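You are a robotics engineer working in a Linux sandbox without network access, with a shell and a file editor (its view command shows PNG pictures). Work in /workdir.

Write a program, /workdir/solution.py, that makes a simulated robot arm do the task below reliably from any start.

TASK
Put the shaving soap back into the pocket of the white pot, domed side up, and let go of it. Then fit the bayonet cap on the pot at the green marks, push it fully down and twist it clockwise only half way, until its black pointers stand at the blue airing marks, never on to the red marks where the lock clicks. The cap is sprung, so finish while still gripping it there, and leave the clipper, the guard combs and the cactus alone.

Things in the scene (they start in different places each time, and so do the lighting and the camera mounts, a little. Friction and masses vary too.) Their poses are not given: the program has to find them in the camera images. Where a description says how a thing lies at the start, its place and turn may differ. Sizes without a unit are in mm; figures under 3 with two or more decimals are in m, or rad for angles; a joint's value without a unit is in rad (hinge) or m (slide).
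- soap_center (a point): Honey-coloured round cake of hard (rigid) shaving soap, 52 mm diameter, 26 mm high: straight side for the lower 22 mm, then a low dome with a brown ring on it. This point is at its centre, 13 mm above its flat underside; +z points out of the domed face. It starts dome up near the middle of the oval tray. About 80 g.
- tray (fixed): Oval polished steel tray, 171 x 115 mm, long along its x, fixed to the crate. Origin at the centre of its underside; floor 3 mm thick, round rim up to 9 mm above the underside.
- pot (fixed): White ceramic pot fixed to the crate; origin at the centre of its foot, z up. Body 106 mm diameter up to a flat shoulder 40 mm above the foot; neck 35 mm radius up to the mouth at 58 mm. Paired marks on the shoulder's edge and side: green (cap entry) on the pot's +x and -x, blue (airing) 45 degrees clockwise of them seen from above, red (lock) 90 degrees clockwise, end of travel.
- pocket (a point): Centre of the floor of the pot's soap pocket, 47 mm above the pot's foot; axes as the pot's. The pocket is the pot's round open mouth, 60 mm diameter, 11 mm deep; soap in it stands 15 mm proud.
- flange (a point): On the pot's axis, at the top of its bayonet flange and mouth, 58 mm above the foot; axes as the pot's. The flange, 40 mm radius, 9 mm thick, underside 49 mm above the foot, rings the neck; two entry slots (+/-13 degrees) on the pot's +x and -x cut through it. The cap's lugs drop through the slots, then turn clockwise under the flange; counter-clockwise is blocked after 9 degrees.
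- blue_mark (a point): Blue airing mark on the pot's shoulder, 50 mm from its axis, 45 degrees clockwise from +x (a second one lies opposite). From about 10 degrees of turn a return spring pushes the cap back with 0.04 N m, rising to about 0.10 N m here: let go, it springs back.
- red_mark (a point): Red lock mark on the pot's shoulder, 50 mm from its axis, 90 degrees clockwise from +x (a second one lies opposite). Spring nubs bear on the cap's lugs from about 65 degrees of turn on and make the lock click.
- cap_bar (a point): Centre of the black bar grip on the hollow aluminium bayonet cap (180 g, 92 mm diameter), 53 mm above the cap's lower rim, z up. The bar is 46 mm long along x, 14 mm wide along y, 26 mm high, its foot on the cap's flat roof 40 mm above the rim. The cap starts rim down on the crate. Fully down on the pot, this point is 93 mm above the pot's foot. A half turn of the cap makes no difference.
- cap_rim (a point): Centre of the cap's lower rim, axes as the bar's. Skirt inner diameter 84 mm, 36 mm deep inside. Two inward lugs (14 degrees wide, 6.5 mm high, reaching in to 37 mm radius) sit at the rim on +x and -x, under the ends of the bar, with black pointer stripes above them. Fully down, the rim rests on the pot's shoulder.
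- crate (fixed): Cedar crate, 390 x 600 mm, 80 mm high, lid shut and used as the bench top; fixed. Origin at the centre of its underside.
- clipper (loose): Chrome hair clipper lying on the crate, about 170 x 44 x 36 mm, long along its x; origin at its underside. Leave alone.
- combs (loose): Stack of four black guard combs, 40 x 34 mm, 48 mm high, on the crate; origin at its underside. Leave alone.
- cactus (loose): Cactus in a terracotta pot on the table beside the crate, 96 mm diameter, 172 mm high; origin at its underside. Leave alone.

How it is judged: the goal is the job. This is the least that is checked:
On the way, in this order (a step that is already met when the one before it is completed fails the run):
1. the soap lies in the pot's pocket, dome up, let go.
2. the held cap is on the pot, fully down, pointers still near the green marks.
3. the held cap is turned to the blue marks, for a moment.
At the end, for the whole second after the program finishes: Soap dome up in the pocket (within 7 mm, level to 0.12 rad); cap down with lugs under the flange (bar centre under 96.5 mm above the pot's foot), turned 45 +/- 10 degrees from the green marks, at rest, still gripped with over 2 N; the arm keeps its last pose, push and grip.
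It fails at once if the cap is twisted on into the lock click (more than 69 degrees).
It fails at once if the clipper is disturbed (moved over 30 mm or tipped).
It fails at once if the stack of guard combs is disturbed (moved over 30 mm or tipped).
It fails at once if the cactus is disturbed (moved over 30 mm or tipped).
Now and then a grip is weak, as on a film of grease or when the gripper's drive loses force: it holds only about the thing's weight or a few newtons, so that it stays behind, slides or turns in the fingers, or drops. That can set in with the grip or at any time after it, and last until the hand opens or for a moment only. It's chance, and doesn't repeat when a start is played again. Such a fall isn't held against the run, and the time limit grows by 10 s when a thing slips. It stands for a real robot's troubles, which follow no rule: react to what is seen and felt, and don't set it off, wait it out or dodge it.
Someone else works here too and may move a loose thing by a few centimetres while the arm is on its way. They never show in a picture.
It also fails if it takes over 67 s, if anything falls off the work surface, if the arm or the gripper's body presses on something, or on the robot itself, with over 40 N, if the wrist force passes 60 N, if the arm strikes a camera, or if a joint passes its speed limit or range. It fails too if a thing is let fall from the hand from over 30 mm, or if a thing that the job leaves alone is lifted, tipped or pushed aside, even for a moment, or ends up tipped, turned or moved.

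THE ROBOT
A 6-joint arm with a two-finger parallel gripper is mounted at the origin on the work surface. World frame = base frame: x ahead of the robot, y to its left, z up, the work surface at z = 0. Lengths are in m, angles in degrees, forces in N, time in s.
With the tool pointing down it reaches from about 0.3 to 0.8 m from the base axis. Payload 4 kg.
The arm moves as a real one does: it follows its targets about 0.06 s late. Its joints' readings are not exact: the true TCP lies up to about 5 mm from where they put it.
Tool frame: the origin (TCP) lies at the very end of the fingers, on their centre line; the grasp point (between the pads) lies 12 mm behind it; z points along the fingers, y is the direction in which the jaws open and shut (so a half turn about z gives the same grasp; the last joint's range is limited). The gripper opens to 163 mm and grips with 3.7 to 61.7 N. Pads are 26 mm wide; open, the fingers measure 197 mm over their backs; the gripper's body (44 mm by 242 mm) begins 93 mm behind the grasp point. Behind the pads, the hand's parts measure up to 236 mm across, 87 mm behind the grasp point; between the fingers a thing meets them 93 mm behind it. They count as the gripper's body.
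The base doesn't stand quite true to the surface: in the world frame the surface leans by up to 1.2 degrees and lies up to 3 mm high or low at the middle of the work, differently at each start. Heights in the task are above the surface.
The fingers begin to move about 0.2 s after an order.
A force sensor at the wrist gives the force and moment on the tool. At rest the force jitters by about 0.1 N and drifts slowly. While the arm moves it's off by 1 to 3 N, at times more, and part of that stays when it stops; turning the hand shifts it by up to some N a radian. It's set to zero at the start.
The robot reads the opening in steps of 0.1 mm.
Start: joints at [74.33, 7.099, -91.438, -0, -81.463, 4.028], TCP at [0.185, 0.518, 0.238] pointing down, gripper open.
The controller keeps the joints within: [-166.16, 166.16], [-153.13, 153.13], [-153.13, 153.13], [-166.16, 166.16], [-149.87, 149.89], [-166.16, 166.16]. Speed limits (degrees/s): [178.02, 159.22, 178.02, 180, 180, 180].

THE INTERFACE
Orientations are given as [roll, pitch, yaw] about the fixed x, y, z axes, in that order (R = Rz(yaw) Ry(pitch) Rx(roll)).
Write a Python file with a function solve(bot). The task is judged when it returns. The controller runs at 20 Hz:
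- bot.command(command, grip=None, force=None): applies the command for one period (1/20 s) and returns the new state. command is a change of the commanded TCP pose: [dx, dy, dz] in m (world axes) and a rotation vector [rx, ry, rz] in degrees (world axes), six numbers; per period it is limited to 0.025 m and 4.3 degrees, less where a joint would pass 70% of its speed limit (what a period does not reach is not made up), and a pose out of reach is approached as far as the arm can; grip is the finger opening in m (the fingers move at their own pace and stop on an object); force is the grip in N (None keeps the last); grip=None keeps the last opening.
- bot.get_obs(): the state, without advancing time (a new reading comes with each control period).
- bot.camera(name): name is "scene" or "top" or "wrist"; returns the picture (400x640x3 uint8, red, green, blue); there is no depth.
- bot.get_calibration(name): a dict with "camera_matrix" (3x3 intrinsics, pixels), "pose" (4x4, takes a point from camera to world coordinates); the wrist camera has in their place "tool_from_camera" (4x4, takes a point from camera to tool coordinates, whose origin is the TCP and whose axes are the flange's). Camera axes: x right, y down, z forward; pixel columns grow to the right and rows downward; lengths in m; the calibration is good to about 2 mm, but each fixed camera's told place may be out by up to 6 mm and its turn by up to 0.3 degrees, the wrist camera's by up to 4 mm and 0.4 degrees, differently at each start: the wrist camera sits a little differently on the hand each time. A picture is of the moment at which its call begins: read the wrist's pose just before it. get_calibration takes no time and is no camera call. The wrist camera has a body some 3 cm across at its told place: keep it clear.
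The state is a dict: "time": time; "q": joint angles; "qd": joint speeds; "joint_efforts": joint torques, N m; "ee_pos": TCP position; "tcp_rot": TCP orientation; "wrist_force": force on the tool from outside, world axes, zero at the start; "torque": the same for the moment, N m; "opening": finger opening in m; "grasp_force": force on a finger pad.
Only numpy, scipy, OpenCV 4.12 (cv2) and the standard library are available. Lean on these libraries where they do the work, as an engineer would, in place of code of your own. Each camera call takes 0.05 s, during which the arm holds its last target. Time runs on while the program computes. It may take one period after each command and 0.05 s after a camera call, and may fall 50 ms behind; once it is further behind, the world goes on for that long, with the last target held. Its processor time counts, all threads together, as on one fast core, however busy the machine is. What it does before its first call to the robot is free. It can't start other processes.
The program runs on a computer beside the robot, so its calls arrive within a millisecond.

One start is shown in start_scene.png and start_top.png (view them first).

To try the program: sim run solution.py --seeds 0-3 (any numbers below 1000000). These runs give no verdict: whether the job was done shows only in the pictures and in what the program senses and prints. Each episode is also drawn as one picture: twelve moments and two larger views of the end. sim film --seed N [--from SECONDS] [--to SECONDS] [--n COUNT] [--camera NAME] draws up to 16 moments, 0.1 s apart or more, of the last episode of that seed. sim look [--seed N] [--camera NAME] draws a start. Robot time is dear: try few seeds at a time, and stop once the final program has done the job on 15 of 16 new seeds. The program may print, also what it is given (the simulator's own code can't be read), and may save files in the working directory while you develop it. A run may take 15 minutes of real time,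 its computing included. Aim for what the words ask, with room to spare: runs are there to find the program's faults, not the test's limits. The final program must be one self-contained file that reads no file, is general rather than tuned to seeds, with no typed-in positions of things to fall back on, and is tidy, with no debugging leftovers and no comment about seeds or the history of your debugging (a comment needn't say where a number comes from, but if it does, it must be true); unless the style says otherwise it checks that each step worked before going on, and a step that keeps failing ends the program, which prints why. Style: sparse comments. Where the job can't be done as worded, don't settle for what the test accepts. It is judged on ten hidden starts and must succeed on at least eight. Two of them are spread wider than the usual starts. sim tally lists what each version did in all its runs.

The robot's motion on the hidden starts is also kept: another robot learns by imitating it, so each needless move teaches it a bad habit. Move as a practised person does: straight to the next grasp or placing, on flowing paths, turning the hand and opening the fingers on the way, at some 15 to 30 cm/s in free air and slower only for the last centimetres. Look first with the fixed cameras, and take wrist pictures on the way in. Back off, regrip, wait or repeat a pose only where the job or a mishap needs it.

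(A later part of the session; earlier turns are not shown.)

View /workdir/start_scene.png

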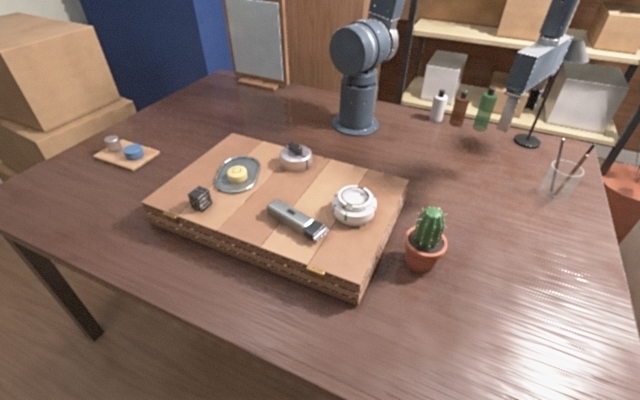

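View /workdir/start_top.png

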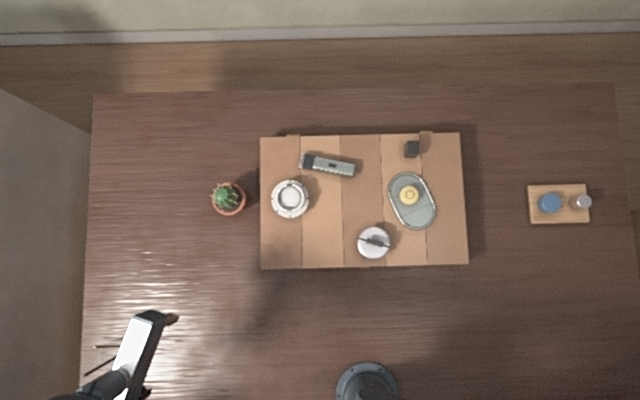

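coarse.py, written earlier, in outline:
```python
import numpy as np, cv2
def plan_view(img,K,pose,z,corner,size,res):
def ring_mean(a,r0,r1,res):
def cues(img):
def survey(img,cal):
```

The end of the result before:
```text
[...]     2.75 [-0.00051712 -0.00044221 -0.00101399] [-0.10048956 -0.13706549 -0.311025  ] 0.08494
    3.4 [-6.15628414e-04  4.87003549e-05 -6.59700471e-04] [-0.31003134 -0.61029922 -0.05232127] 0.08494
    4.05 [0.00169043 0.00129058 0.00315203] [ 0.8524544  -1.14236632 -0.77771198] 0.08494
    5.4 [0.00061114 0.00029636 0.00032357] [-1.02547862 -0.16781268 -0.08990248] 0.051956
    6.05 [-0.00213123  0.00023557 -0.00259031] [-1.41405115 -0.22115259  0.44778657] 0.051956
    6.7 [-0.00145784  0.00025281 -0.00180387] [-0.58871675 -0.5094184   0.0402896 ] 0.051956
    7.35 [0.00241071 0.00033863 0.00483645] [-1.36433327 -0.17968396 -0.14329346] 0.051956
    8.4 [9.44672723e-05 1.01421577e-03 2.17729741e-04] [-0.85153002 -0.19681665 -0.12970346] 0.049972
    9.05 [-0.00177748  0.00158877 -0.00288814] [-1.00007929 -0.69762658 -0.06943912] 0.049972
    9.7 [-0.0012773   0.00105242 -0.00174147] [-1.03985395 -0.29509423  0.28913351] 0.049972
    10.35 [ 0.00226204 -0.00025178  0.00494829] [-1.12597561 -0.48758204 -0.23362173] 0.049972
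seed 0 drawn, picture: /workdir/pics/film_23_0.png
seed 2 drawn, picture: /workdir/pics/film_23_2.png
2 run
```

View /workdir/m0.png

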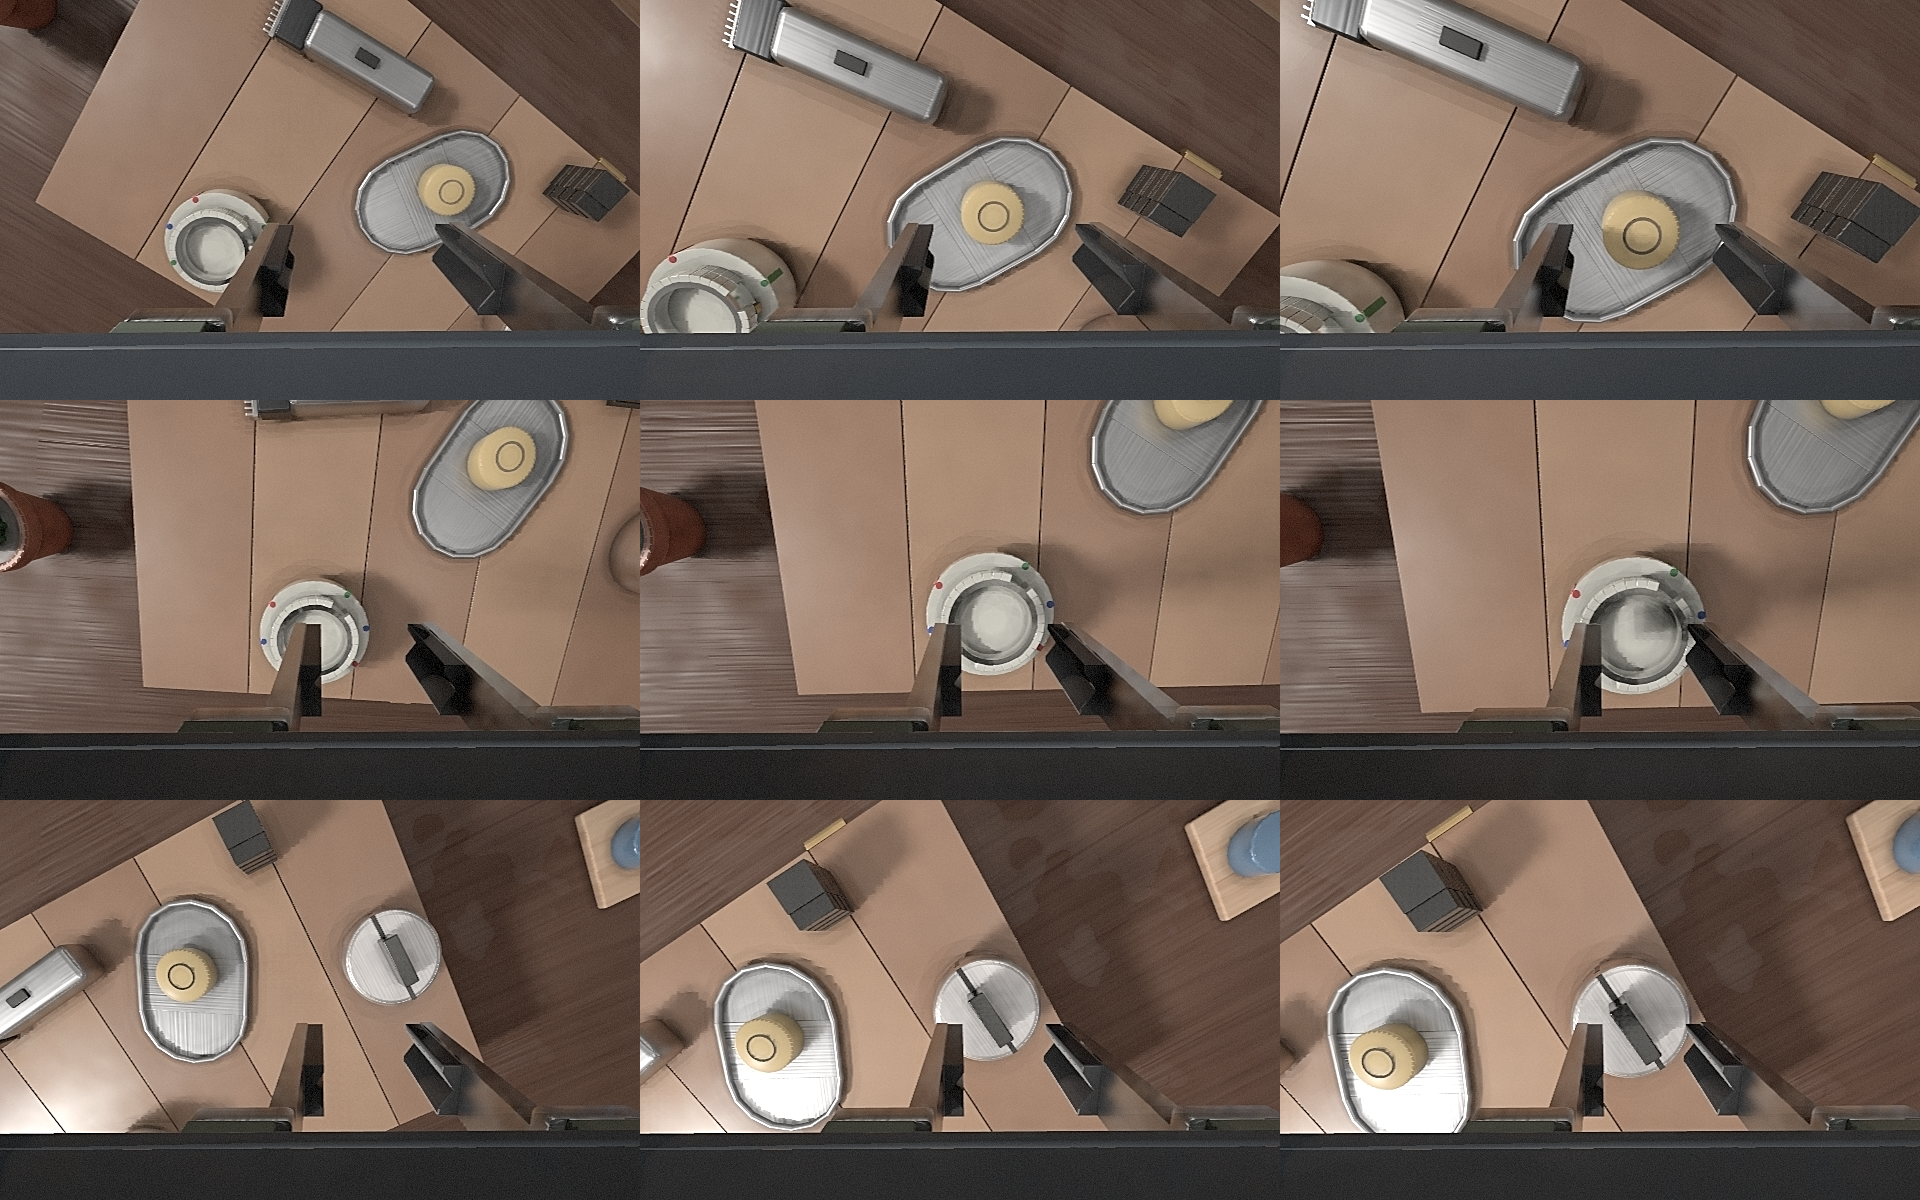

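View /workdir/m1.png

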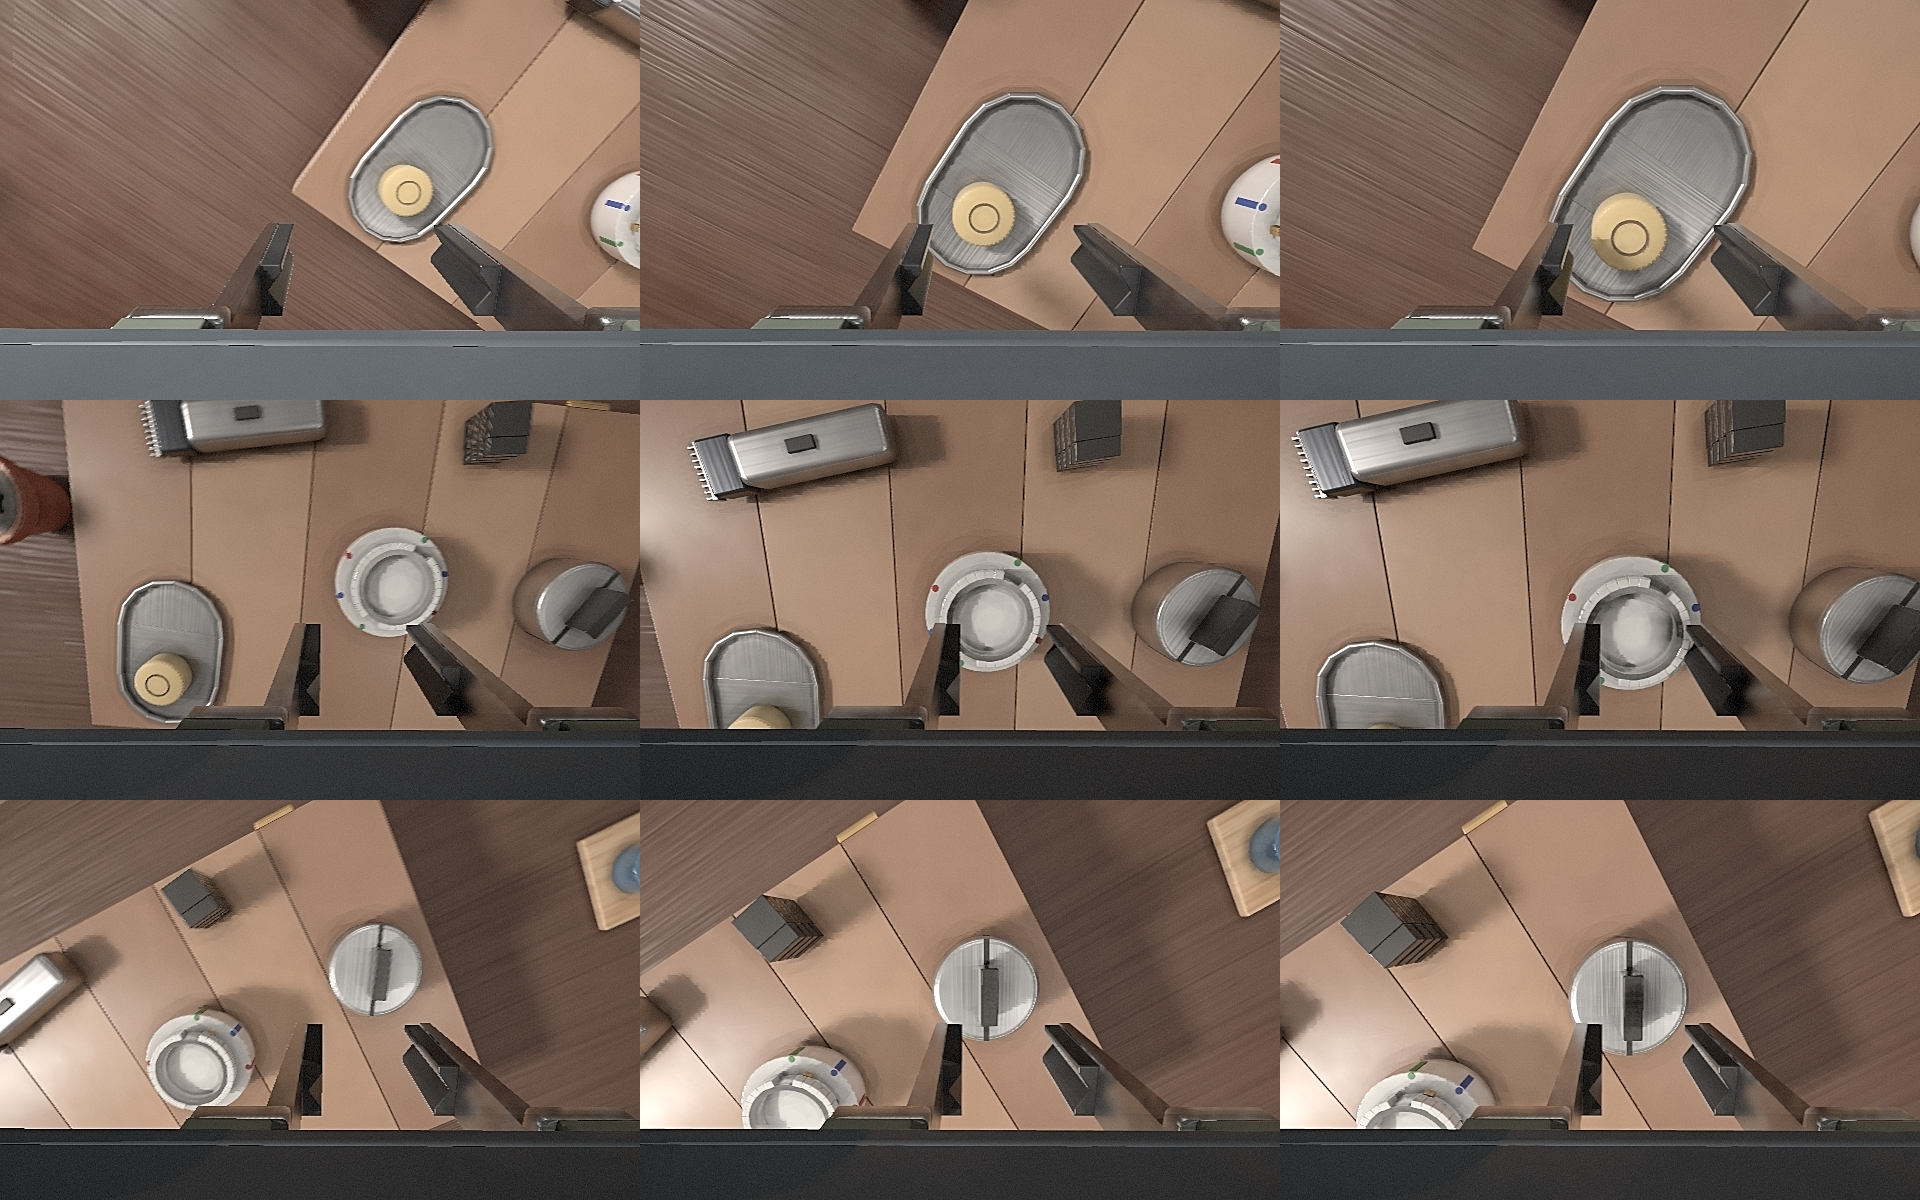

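```bash
cd /workdir; python3 -c "
import pickle,glob,cv2,numpy as np,os
np.set_printoptions(precision=4,suppress=True)
F=sorted(glob.glob('d1/*.pkl'),key=os.path.getmtime)
A,B=[pickle.load(open(f,'rb'))[3] for f in F]
z=lambda im,x,y:cv2.resize(im[y-75:y+75,x-100:x+100,::-1],None,fx=3.2,fy=3.2,interpolation=cv2.INTER_CUBIC)
cv2.imwrite('m.png',np.vstack([np.hstack([z(A[0][2],190,260),z(A[0][2],530,260),z(B[4][2],360,240)]),np.hstack([z(A[8][2],355,230),z(B[7][2],350,215),z(B[3][2],630-90,215)]),np.hstack([z(A[12][2],350,220),z(B[12][2],350,210),z(B[5][2],540,200)])]))
I=[]
for f in sorted(glob.glob('d0/*.pkl'),key=os.path.getmtime):
  im,c=pickle.load(open(f,'rb'))['wrist'];T=c['tool_from_camera'];K=c['camera_matrix']
  from scipy.spatial.transform import Rotation as R
  print(T[:3,3],R.from_matrix(T[:3,:3]).as_euler('xyz',degrees=True),K[0,0],K[:2,2])
  im=im[:,:,::-1].copy()
  I.append(cv2.resize(np.hstack([im[205:285,175:245],im[205:285,485:555]]),None,fx=3,fy=3,interpolation=cv2.INTER_NEAREST))
cv2.imwrite('m0.png',np.vstack([np.hstack(I[i:i+4]) for i in range(0,20,4)]))
"
```

View /workdir/m.png

View /workdir/m0.png

```text
[ 0.0654 -0.0239 -0.1739] [-13.0049   0.0316  89.9361] 300.7941552516896 [321.1315 197.4643]
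[ 0.0654 -0.0239 -0.1739] [-13.0049   0.0316  89.9361] 300.7941552516896 [321.1315 197.4643]
[ 0.0654 -0.0239 -0.1739] [-13.0049   0.0316  89.9361] 300.7941552516896 [321.1315 197.4643]
[ 0.0654 -0.0239 -0.1739] [-13.0049   0.0316  89.9361] 300.7941552516896 [321.1315 197.4643]
[ 0.0654 -0.0239 -0.1739] [-13.0049   0.0316  89.9361] 300.7941552516896 [321.1315 197.4643]
[ 0.0654 -0.0239 -0.1739] [-13.0049   0.0316  89.9361] 300.7941552516896 [321.1315 197.4643]
[ 0.0654 -0.0239 -0.1739] [-13.0049   0.0316  89.9361] 300.7941552516896 [321.1315 197.4643]
[ 0.0654 -0.0239 -0.1739] [-13.0049   0.0316  89.9361] 300.7941552516896 [321.1315 197.4643]
[ 0.0654 -0.0239 -0.1739] [-13.0049   0.0316  89.9361] 300.7941552516896 [321.1315 197.4643]
[ 0.0654 -0.0239 -0.1739] [-13.0049   0.0316  89.9361] 300.7941552516896 [321.1315 197.4643]
[ 0.0654 -0.0239 -0.1739] [-13.0049   0.0316  89.9361] 300.7941552516896 [321.1315 197.4643]
[ 0.0654 -0.0239 -0.1739] [-13.0049   0.0316  89.9361] 300.7941552516896 [321.1315 197.4643]
[ 0.0654 -0.0239 -0.1739] [-13.0049   0.0316  89.9361] 300.7941552516896 [321.1315 197.4643]
[ 0.0654 -0.0239 -0.1739] [-13.0049   0.0316  89.9361] 300.7941552516896 [321.1315 197.4643]
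[ 0.0654 -0.0239 -0.1739] [-13.0049   0.0316  89.9361] 300.7941552516896 [321.1315 197.4643]
[ 0.0654 -0.0239 -0.1739] [-13.0049   0.0316  89.9361] 300.7941552516896 [321.1315 197.4643]
[ 0.0654 -0.0239 -0.1739] [-13.0049   0.0316  89.9361] 300.7941552516896 [321.1315 197.4643]
[ 0.0654 -0.0239 -0.1739] [-13.0049   0.0316  89.9361] 300.7941552516896 [321.1315 197.4643]
[ 0.0654 -0.0239 -0.1739] [-13.0049   0.0316  89.9361] 300.7941552516896 [321.1315 197.4643]
[ 0.0654 -0.0239 -0.1739] [-13.0049   0.0316  89.9361] 300.7941552516896 [321.1315 197.4643]
```

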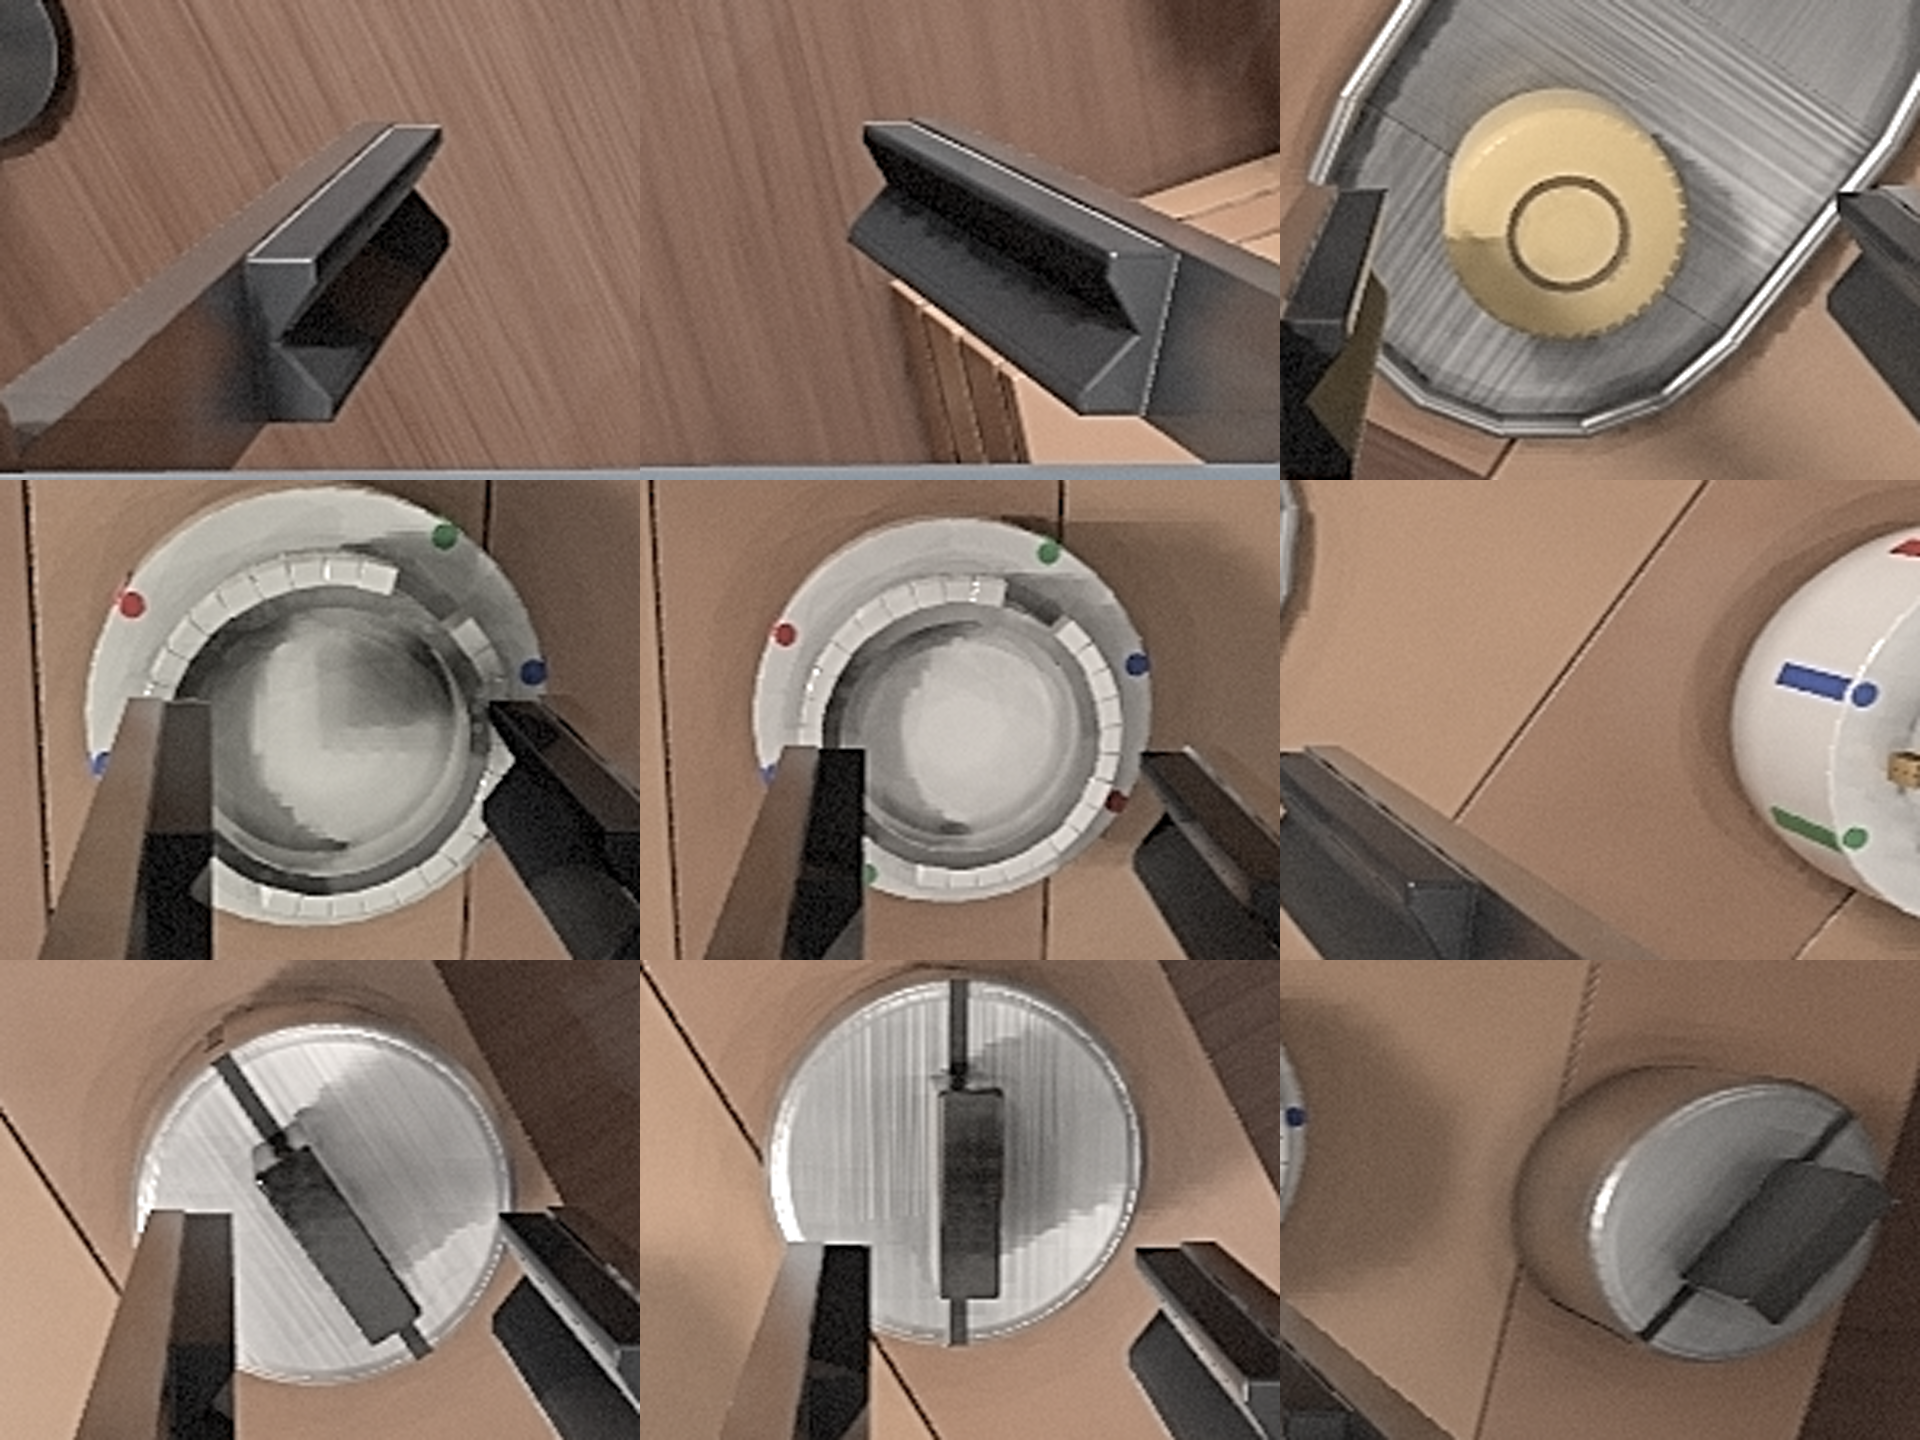

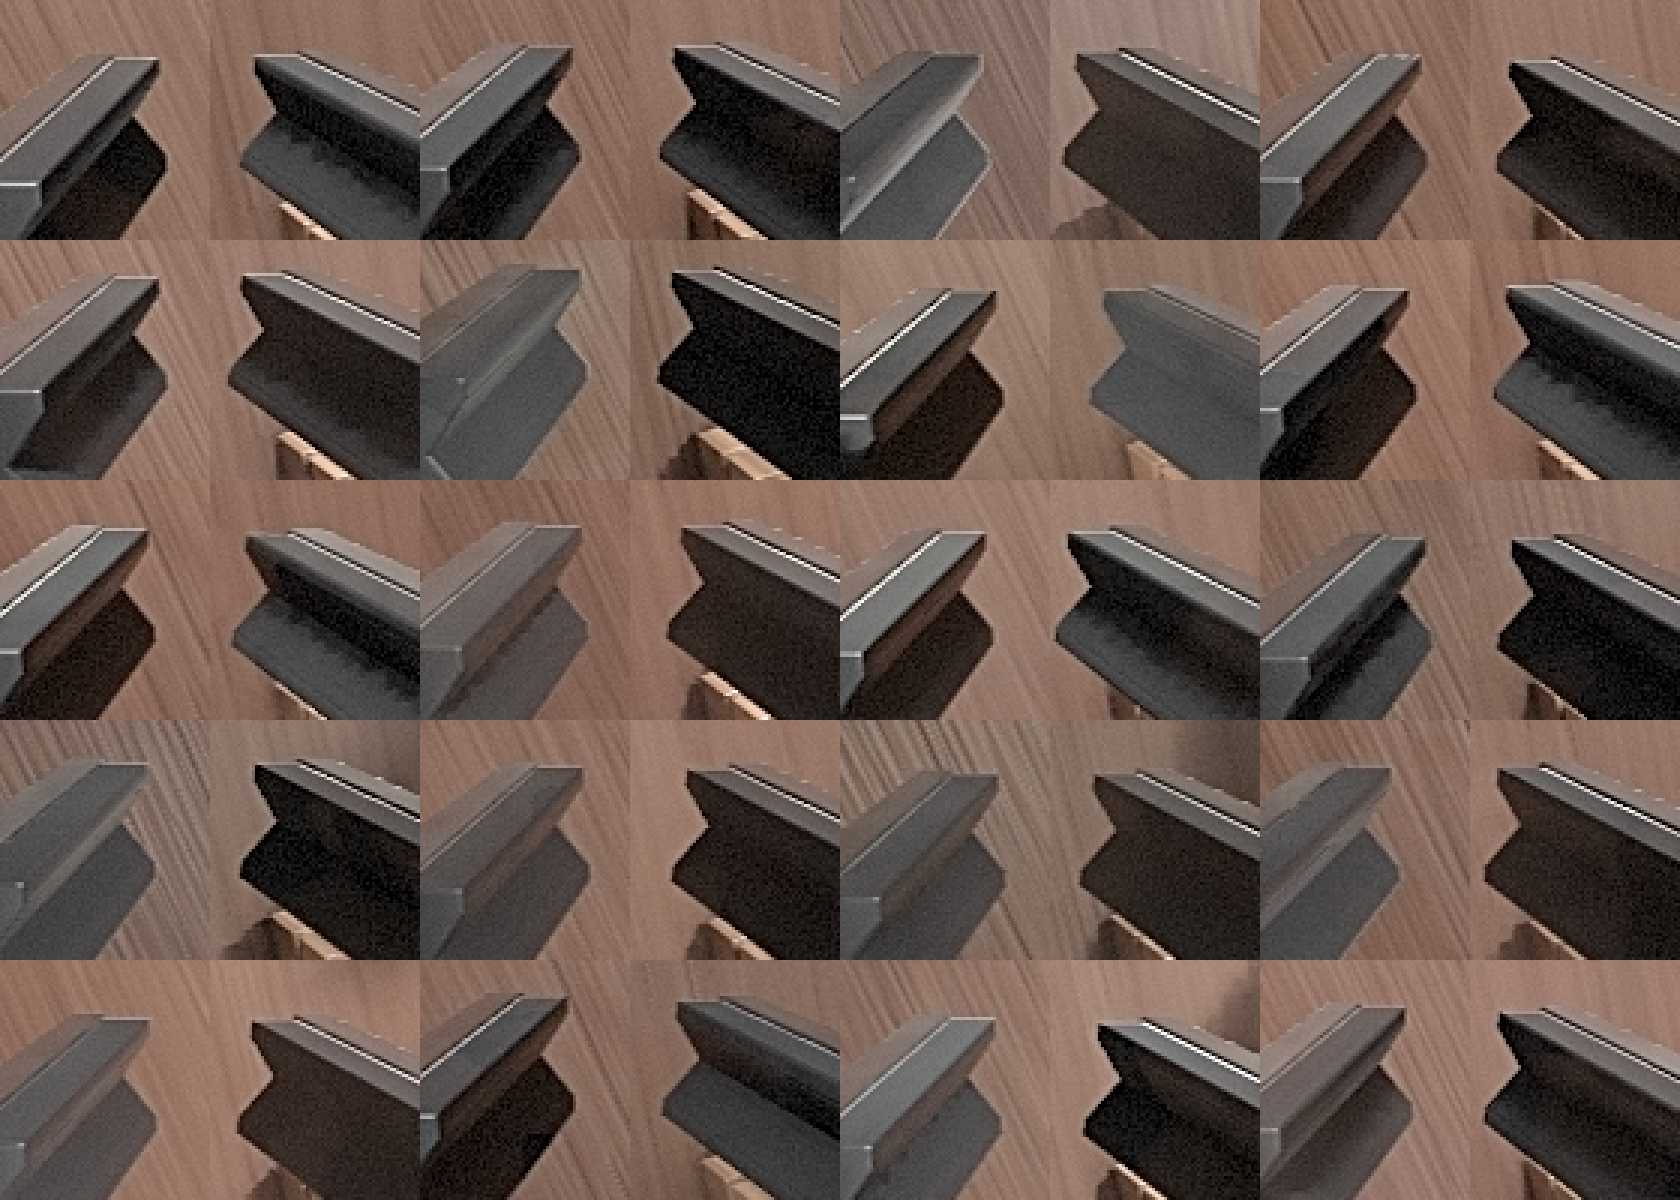

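```bash
cd /workdir; cat > t.py <<'E'
import pickle,glob,cv2,numpy as np,os
from coarse import *
I=[]
for f in sorted(glob.glob('d0/*.pkl'),key=os.path.getmtime):
  im,c=pickle.load(open(f,'rb'))['wrist'];T=c['tool_from_camera'];K=c['camera_matrix']
  I.append([plan_view(im,K,T,0,(-.02,y0),(400,400),.0001) for y0 in(-.11,.07)])
I=np.array(I)
def al(V):
  g=[(v[...,0].astype(np.float32)-v[...,2])/(v.astype(np.float32).sum(2)+30) for v in V]
  g=[cv2.GaussianBlur(x,(0,0),4) for x in g]
  S=[]
  for x in g:
    r=cv2.matchTemplate(x,g[0][45:-45,45:-45],cv2.TM_CCOEFF_NORMED);S.append(np.array(cv2.minMaxLoc(r)[3])-45)
  S=np.array(S,float);S-=S.mean(0);print(S.T/10)
  return np.mean([cv2.warpAffine(v,np.float32([[1,0,-s[0]],[0,1,-s[1]]]),(400,400),borderMode=1) for v,s in zip(V,S)],0).astype(np.uint8)
o=cv2.resize(np.hstack([al(I[:,0]),al(I[:,1])])[:,:,::-1],None,fx=2,fy=2)
for k in range(0,1600,100):cv2.line(o,(k,0),(k,800),(255,255,0),1);cv2.line(o,(0,k),(1600,k),(255,255,0),1)
cv2.imwrite('m.png',o)
E
python3 t.py
cat > probe.py <<'E'
import numpy as np
np.set_printoptions(precision=2,suppress=True,linewidth=150)
def solve(bot):
    P=bot.get_obs()['ee_pos'].copy()
    for d,n,w in(([.3,-.3,0],36,8),([0,0,-.05],10,22),([0,0,.03],20,10)):
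        for u in np.r_[np.diff((1-np.cos(np.linspace(0,np.pi,n+1)))/2),np.zeros(w)]:
            s=bot.command(np.r_[np.array(d)*u,0,0,0]);P+=np.array(d)*u
            print(round(s['time'],2),np.array(d)*u*1000,(s['ee_pos']-P)*1000,s['wrist_force'])
E
sim run probe.py --seeds 1
```

View /workdir/m.png

```text
[[-3.155 -0.255 -1.155 -0.255  1.345  1.345  1.345  0.645  1.345  1.345
   1.145 -2.055  1.145  0.545 -1.255  0.845 -2.255  1.345 -1.855 -0.155]
 [ 1.595  0.095 -0.205 -0.005  1.795  3.395 -2.805 -2.105 -2.905  2.195
  -2.905  3.895  0.095  2.195  1.295 -2.305 -0.105 -2.905  0.695 -1.005]]
[[-1.375  0.325 -0.875 -1.875  3.125  3.125 -0.775  0.625 -0.875  1.525
  -0.775 -2.075  1.425  1.425 -0.775  0.825 -1.975  1.825 -2.275 -0.575]
 [-0.345 -0.345  0.655 -1.445 -3.045 -0.745  0.555 -2.045 -1.445  4.155
  -4.845 -0.045 -0.345  4.155  4.155  0.455  3.555  0.355  0.555 -3.945]]
seed 1: ran (6.6 s)
  peaks (forces smoothed over 0.04 s; joint_speed as a share of its limit): {'wrist_N': 1.31, 'joint_speed': 0.24}
  printed:
    0.05 [ 0.57 -0.57  0.  ] [-0.57  0.57  0.01] [0.   0.   0.02]
    0.1 [ 1.71 -1.71  0.  ] [-2.18  2.26  0.22] [-0.34  0.39 -0.15]
    0.15 [ 2.83 -2.83  0.  ] [-3.97  4.44  0.76] [-1.    1.5   0.37]
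    0.2 [ 3.93 -3.93  0.  ] [-5.49  6.17  1.1 ] [-0.44  0.91  0.49]
    0.25 [ 5.01 -5.01  0.  ] [-6.72  7.22  1.11] [ 0.57  1.14 -1.  ]
    0.3 [ 6.04 -6.04  0.  ] [-7.74  7.87  0.95] [-0.63  0.67  0.35]
    0.35 [ 7.03 -7.03  0.  ] [-8.58  8.55  0.81] [-1.02  0.46  0.74]
    0.4 [ 7.97 -7.97  0.  ] [-9.38  9.22  0.79] [-0.05  0.05  1.39]
    0.45 [ 8.84 -8.84  0.  ] [-10.25   9.98   0.91] [-1.26  0.5   0.17]
    0.5 [ 9.65 -9.65  0.  ] [-11.13  10.84   1.07] [-0.54  2.24  1.11]
    0.55 [ 10.38 -10.38   0.  ] [-11.96  11.68   1.23] [0.41 2.79 1.35]
    0.6 [ 11.04 -11.04   0.  ] [-12.74  12.41   1.33] [-0.29  1.15  0.08]
    0.65 [ 11.61 -11.61   0.  ] [-13.43  13.03   1.42] [-0.14  0.54 -1.87]
    0.7 [ 12.09 -12.09   0.  ] [-14.03  13.53   1.48] [ 0.49  0.3  -1.93]
    0.75 [ 12.48 -12.48   0.  ] [-14.53  13.93   1.55] [ 0.54  1.23 -3.04]
    0.8 [ 12.78 -12.78   0.  ] [-14.9   14.23   1.64] [-0.61 -0.75  0.32]
    0.85 [ 12.97 -12.97   0.  ] [-15.15  14.43   1.72] [-1.26 -0.46 -1.01]
    0.9 [ 13.07 -13.07   0.  ] [-15.27  14.53   1.79] [-0.22  0.78 -0.11]
    0.95 [ 13.07 -13.07   0.  ] [-15.27  14.5    1.85] [ 0.37  0.18 -0.05]
    1.0 [ 12.97 -12.97   0.  ] [-15.15  14.36   1.89] [ 0.1  -0.65  1.72]
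    1.05 [ 12.78 -12.78   0.  ] [-14.99  13.99   1.89] [-1.67 -0.15  1.85]
    1.1 [ 12.48 -12.48   0.  ] [-15.16  13.08   1.64] [-1.98  0.2  -0.14]
    1.15 [ 12.09 -12.09   0.  ] [-15.36  11.98   1.17] [-2.02 -1.29 -2.42]
    1.2 [ 11.61 -11.61   0.  ] [-15.18  11.09   0.93] [ 0.1  -0.11 -1.09]
    1.25 [ 11.04 -11.04   0.  ] [-14.62  10.39   0.92] [0.17 0.07 0.22]
    1.3 [ 10.38 -10.38   0.  ] [-13.8    9.71   0.97] [-0.49 -0.13  2.23]
    1.35 [ 9.65 -9.65  0.  ] [-12.85   8.96   0.98] [ 0.12 -0.13  0.83]
    1.4 [ 8.84 -8.84  0.  ] [-11.83   8.09   0.92] [ 1.47  0.56 -0.67]
    1.45 [ 7.97 -7.97  0.  ] [-10.76   7.12   0.81] [ 2.25  1.07 -0.75]
    1.5 [ 7.03 -7.03  0.  ] [-9.6   6.08  0.7 ] [ 0.25 -0.37 -0.39]
    1.55 [ 6.04 -6.04  0.  ] [-8.38  4.97  0.6 ] [0.24 0.53 0.21]
    1.6 [ 5.01 -5.01  0.  ] [-7.09  3.83  0.52] [-0.51  1.62 -1.45]
    1.65 [ 3.93 -3.93  0.  ] [-5.7   2.71  0.49] [-0.42  1.22 -0.46]
    1.7 [ 2.83 -2.83  0.  ] [-4.13  1.78  0.56] [-0.39 -0.89 -0.42]
    1.75 [ 1.71 -1.71  0.  ] [-2.48  0.94  0.65] [ 0.08 -0.05 -0.41]
    1.8 [ 0.57 -0.57  0.  ] [-0.86  0.11  0.69] [-0.06  0.21  0.77]
    1.85 [ 0. -0.  0.] [ 0.09 -0.29  0.66] [0.43 0.05 0.68]
    1.9 [ 0. -0.  0.] [ 0.22 -0.22  0.62] [ 0.27  0.12 -0.04]
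    1.95 [ 0. -0.  0.] [ 0.22 -0.21  0.63] [ 0.01  0.23 -0.05]
    2.0 [ 0. -0.  0.] [ 0.22 -0.22  0.62] [-0.04  0.04  0.04]
    2.05 [ 0. -0.  0.] [ 0.22 -0.22  0.63] [-0.    0.32  0.21]
    2.1 [ 0. -0.  0.] [ 0.22 -0.22  0.64] [0.   0.16 0.45]
    2.15 [ 0. -0.  0.] [ 0.24 -0.21  0.65] [-0.14  0.31 -0.14]
    2.2 [ 0. -0.  0.] [ 0.34 -0.16  0.79] [ 0.1   0.2  -0.28]
    2.25 [ 0.    0.   -1.22] [ 0.43 -0.11  2.13] [0.12 0.12 0.16]
    2.3 [ 0.    0.   -3.55] [ 0.46 -0.09  5.59] [-0.03  0.13  0.25]
    2.35 [ 0.    0.   -5.53] [ 1.56  0.51 10.08] [0.05 0.44 1.66]
    2.4 [ 0.    0.   -6.97] [ 2.93  1.24 13.23] [ 0.71 -0.41  2.75]
    2.45 [ 0.    0.   -7.73] [ 3.03  1.35 13.98] [ 0.19 -0.96  1.46]
    2.5 [ 0.    0.   -7.73] [ 2.06  0.97 12.55] [1.1  1.06 0.57]
    2.55 [ 0.    0.   -6.97] [0.7  0.39 9.7 ] [-0.11  0.69 -1.3 ]
    2.6 [ 0.    0.   -5.53] [-0.51 -0.14  6.25] [-0.72  0.97 -0.16]
    2.65 [ 0.    0.   -3.55] [-1.32 -0.5   2.75] [ 0.33  0.46 -0.15]
    2.7 [ 0.    0.   -1.22] [-1.66 -0.63 -0.5 ] [-0.02 -0.57 -0.5 ]
    2.75 [ 0.  0. -0.] [-1.58 -0.54 -2.16] [-0.03 -0.06 -0.69]
    2.8 [ 0.  0. -0.] [-1.36 -0.39 -2.14] [0.08 0.25 0.19]
    2.85 [ 0.  0. -0.] [-1.36 -0.35 -2.13] [0.25 0.31 0.27]
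    2.9 [ 0.  0. -0.] [-1.37 -0.33 -2.12] [-0.07  0.28 -0.1 ]
    2.95 [ 0.  0. -0.] [-1.34 -0.31 -1.97] [-0.38  0.13 -0.19]
    3.0 [ 0.  0. -0.] [-1.13 -0.19 -1.53] [-0.6   0.04 -0.01]
    3.05 [ 0.  0. -0.] [-0.84 -0.03 -0.94] [ 0.03 -0.25 -0.23]
    3.1 [ 0.  0. -0.] [-0.54  0.13 -0.37] [-0.19  0.18  0.06]
    3.15 [ 0.  0. -0.] [-0.24  0.3   0.08] [0.31 0.33 0.31]
    3.2 [ 0.  0. -0.] [-0.07  0.39  0.37] [ 0.42  0.31 -0.16]
    3.25 [ 0.  0. -0.] [-0.    0.43  0.52] [ 0.4   0.38 -0.2 ]
    3.3 [ 0.  0. -0.] [0.02 0.44 0.58] [-0.15 -0.08  0.05]
    3.35 [ 0.  0. -0.] [0.04 0.44 0.59] [-0.02 -0.17  0.15]
    3.4 [ 0.  0. -0.] [0.05 0.46 0.61] [0.08 0.18 0.25]
    3.45 [ 0.  0. -0.] [0.07 0.46 0.64] [-0.07  0.42  0.04]
    3.5 [ 0.  0. -0.] [0.09 0.47 0.66] [ 0.07  0.36 -0.1 ]
    3.55 [ 0.  0. -0.] [0.11 0.48 0.69] [0.25 0.4  0.  ]
    3.6 [ 0.  0. -0.] [0.12 0.49 0.71] [ 0.16  0.26 -0.3 ]
    3.65 [ 0.  0. -0.] [0.14 0.49 0.72] [ 0.06  0.25 -0.19]
    3.7 [ 0.  0. -0.] [0.14 0.5  0.72] [ 0.13  0.15 -0.1 ]
    3.75 [ 0.  0. -0.] [0.14 0.5  0.73] [ 0.34  0.26 -0.16]
    3.8 [ 0.  0. -0.] [0.14 0.51 0.73] [ 0.25  0.26 -0.12]
    3.85 [0.   0.   0.18] [0.15 0.5  0.56] [ 0.2   0.41 -0.24]
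    3.9 [0.   0.   0.55] [0.22 0.54 0.15] [-0.31  0.31 -0.21]
    3.95 [0.  0.  0.9] [ 0.45  0.67 -0.34] [-0.43 -0.05 -0.93]
    4.0 [0.   0.   1.23] [ 0.89  0.91 -0.78] [-0.09  0.45 -0.6 ]
    4.05 [0.   0.   1.53] [ 0.97  0.95 -1.1 ] [ 0.08  0.77 -0.17]
    4.1 [0.   0.   1.79] [ 0.73  0.82 -1.31] [-0.32  0.27 -0.59]
    4.15 [0.   0.   2.01] [ 0.63  0.77 -1.43] [ 0.34 -0.15  0.13]
    4.2 [0.   0.   2.17] [ 0.59  0.74 -1.5 ] [-0.08 -0.31 -0.11]
    4.25 [0.   0.   2.29] [ 0.55  0.73 -1.53] [ 0.06 -0.6  -0.48]
    4.3 [0.   0.   2.35] [ 0.51  0.7  -1.51] [ 0.54  0.31 -0.17]
    4.35 [0.   0.   2.35] [ 0.48  0.69 -1.46] [0.28 0.04 0.48]
    4.4 [0.   0.   2.29] [ 0.45  0.67 -1.37] [-0.16  0.35  0.86]
    4.45 [0.   0.   2.17] [ 0.44  0.66 -1.22] [-0.18 -0.04  0.43]
    4.5 [0.   0.   2.01] [ 0.41  0.65 -1.04] [0.23 0.51 0.72]
    4.55 [0.   0.   1.79] [ 0.4   0.65 -0.81] [0.99 0.25 0.52]
    4.6 [0.   0.   1.53] [ 0.39  0.64 -0.53] [ 0.67 -0.14  0.55]
    4.65 [0.   0.   1.23] [ 0.38  0.63 -0.22] [ 0.62 -0.51  0.43]
    4.7 [0.  0.  0.9] [0.36 0.63 0.12] [ 0.29 -0.42 -0.31]
    4.75 [0.   0.   0.55] [0.34 0.61 0.46] [0.36 0.42 0.34]
    4.8 [0.   0.   0.18] [0.32 0.6  0.83] [0.24 0.39 0.4 ]
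    4.85 [0. 0. 0.] [0.29 0.59 1.02] [0.4  0.3  0.18]
    4.9 [0. 0. 0.] [0.27 0.57 1.01] [0.07 0.15 0.31]
    4.95 [0. 0. 0.] [0.26 0.57 1.01] [0.19 0.01 0.12]
    5.0 [0. 0. 0.] [0.26 0.56 1.01] [ 0.08 -0.01  0.11]
    5.05 [0. 0. 0.] [0.26 0.56 1.01] [0.1  0.15 0.16]
    5.1 [0. 0. 0.] [0.26 0.57 1.02] [ 0.14  0.37 -0.19]
    5.15 [0. 0. 0.] [0.26 0.57 1.01] [0.15 0.16 0.3 ]
    5.2 [0. 0. 0.] [0.26 0.57 1.  ] [0.19 0.23 0.03]
    5.25 [0. 0. 0.] [0.26 0.57 1.01] [0.02 0.07 0.02]
    5.3 [0. 0. 0.] [0.26 0.57 1.01] [0.25 0.06 0.09]
seed 1 drawn, picture: /workdir/pics/film_24_1.png
1 run
```

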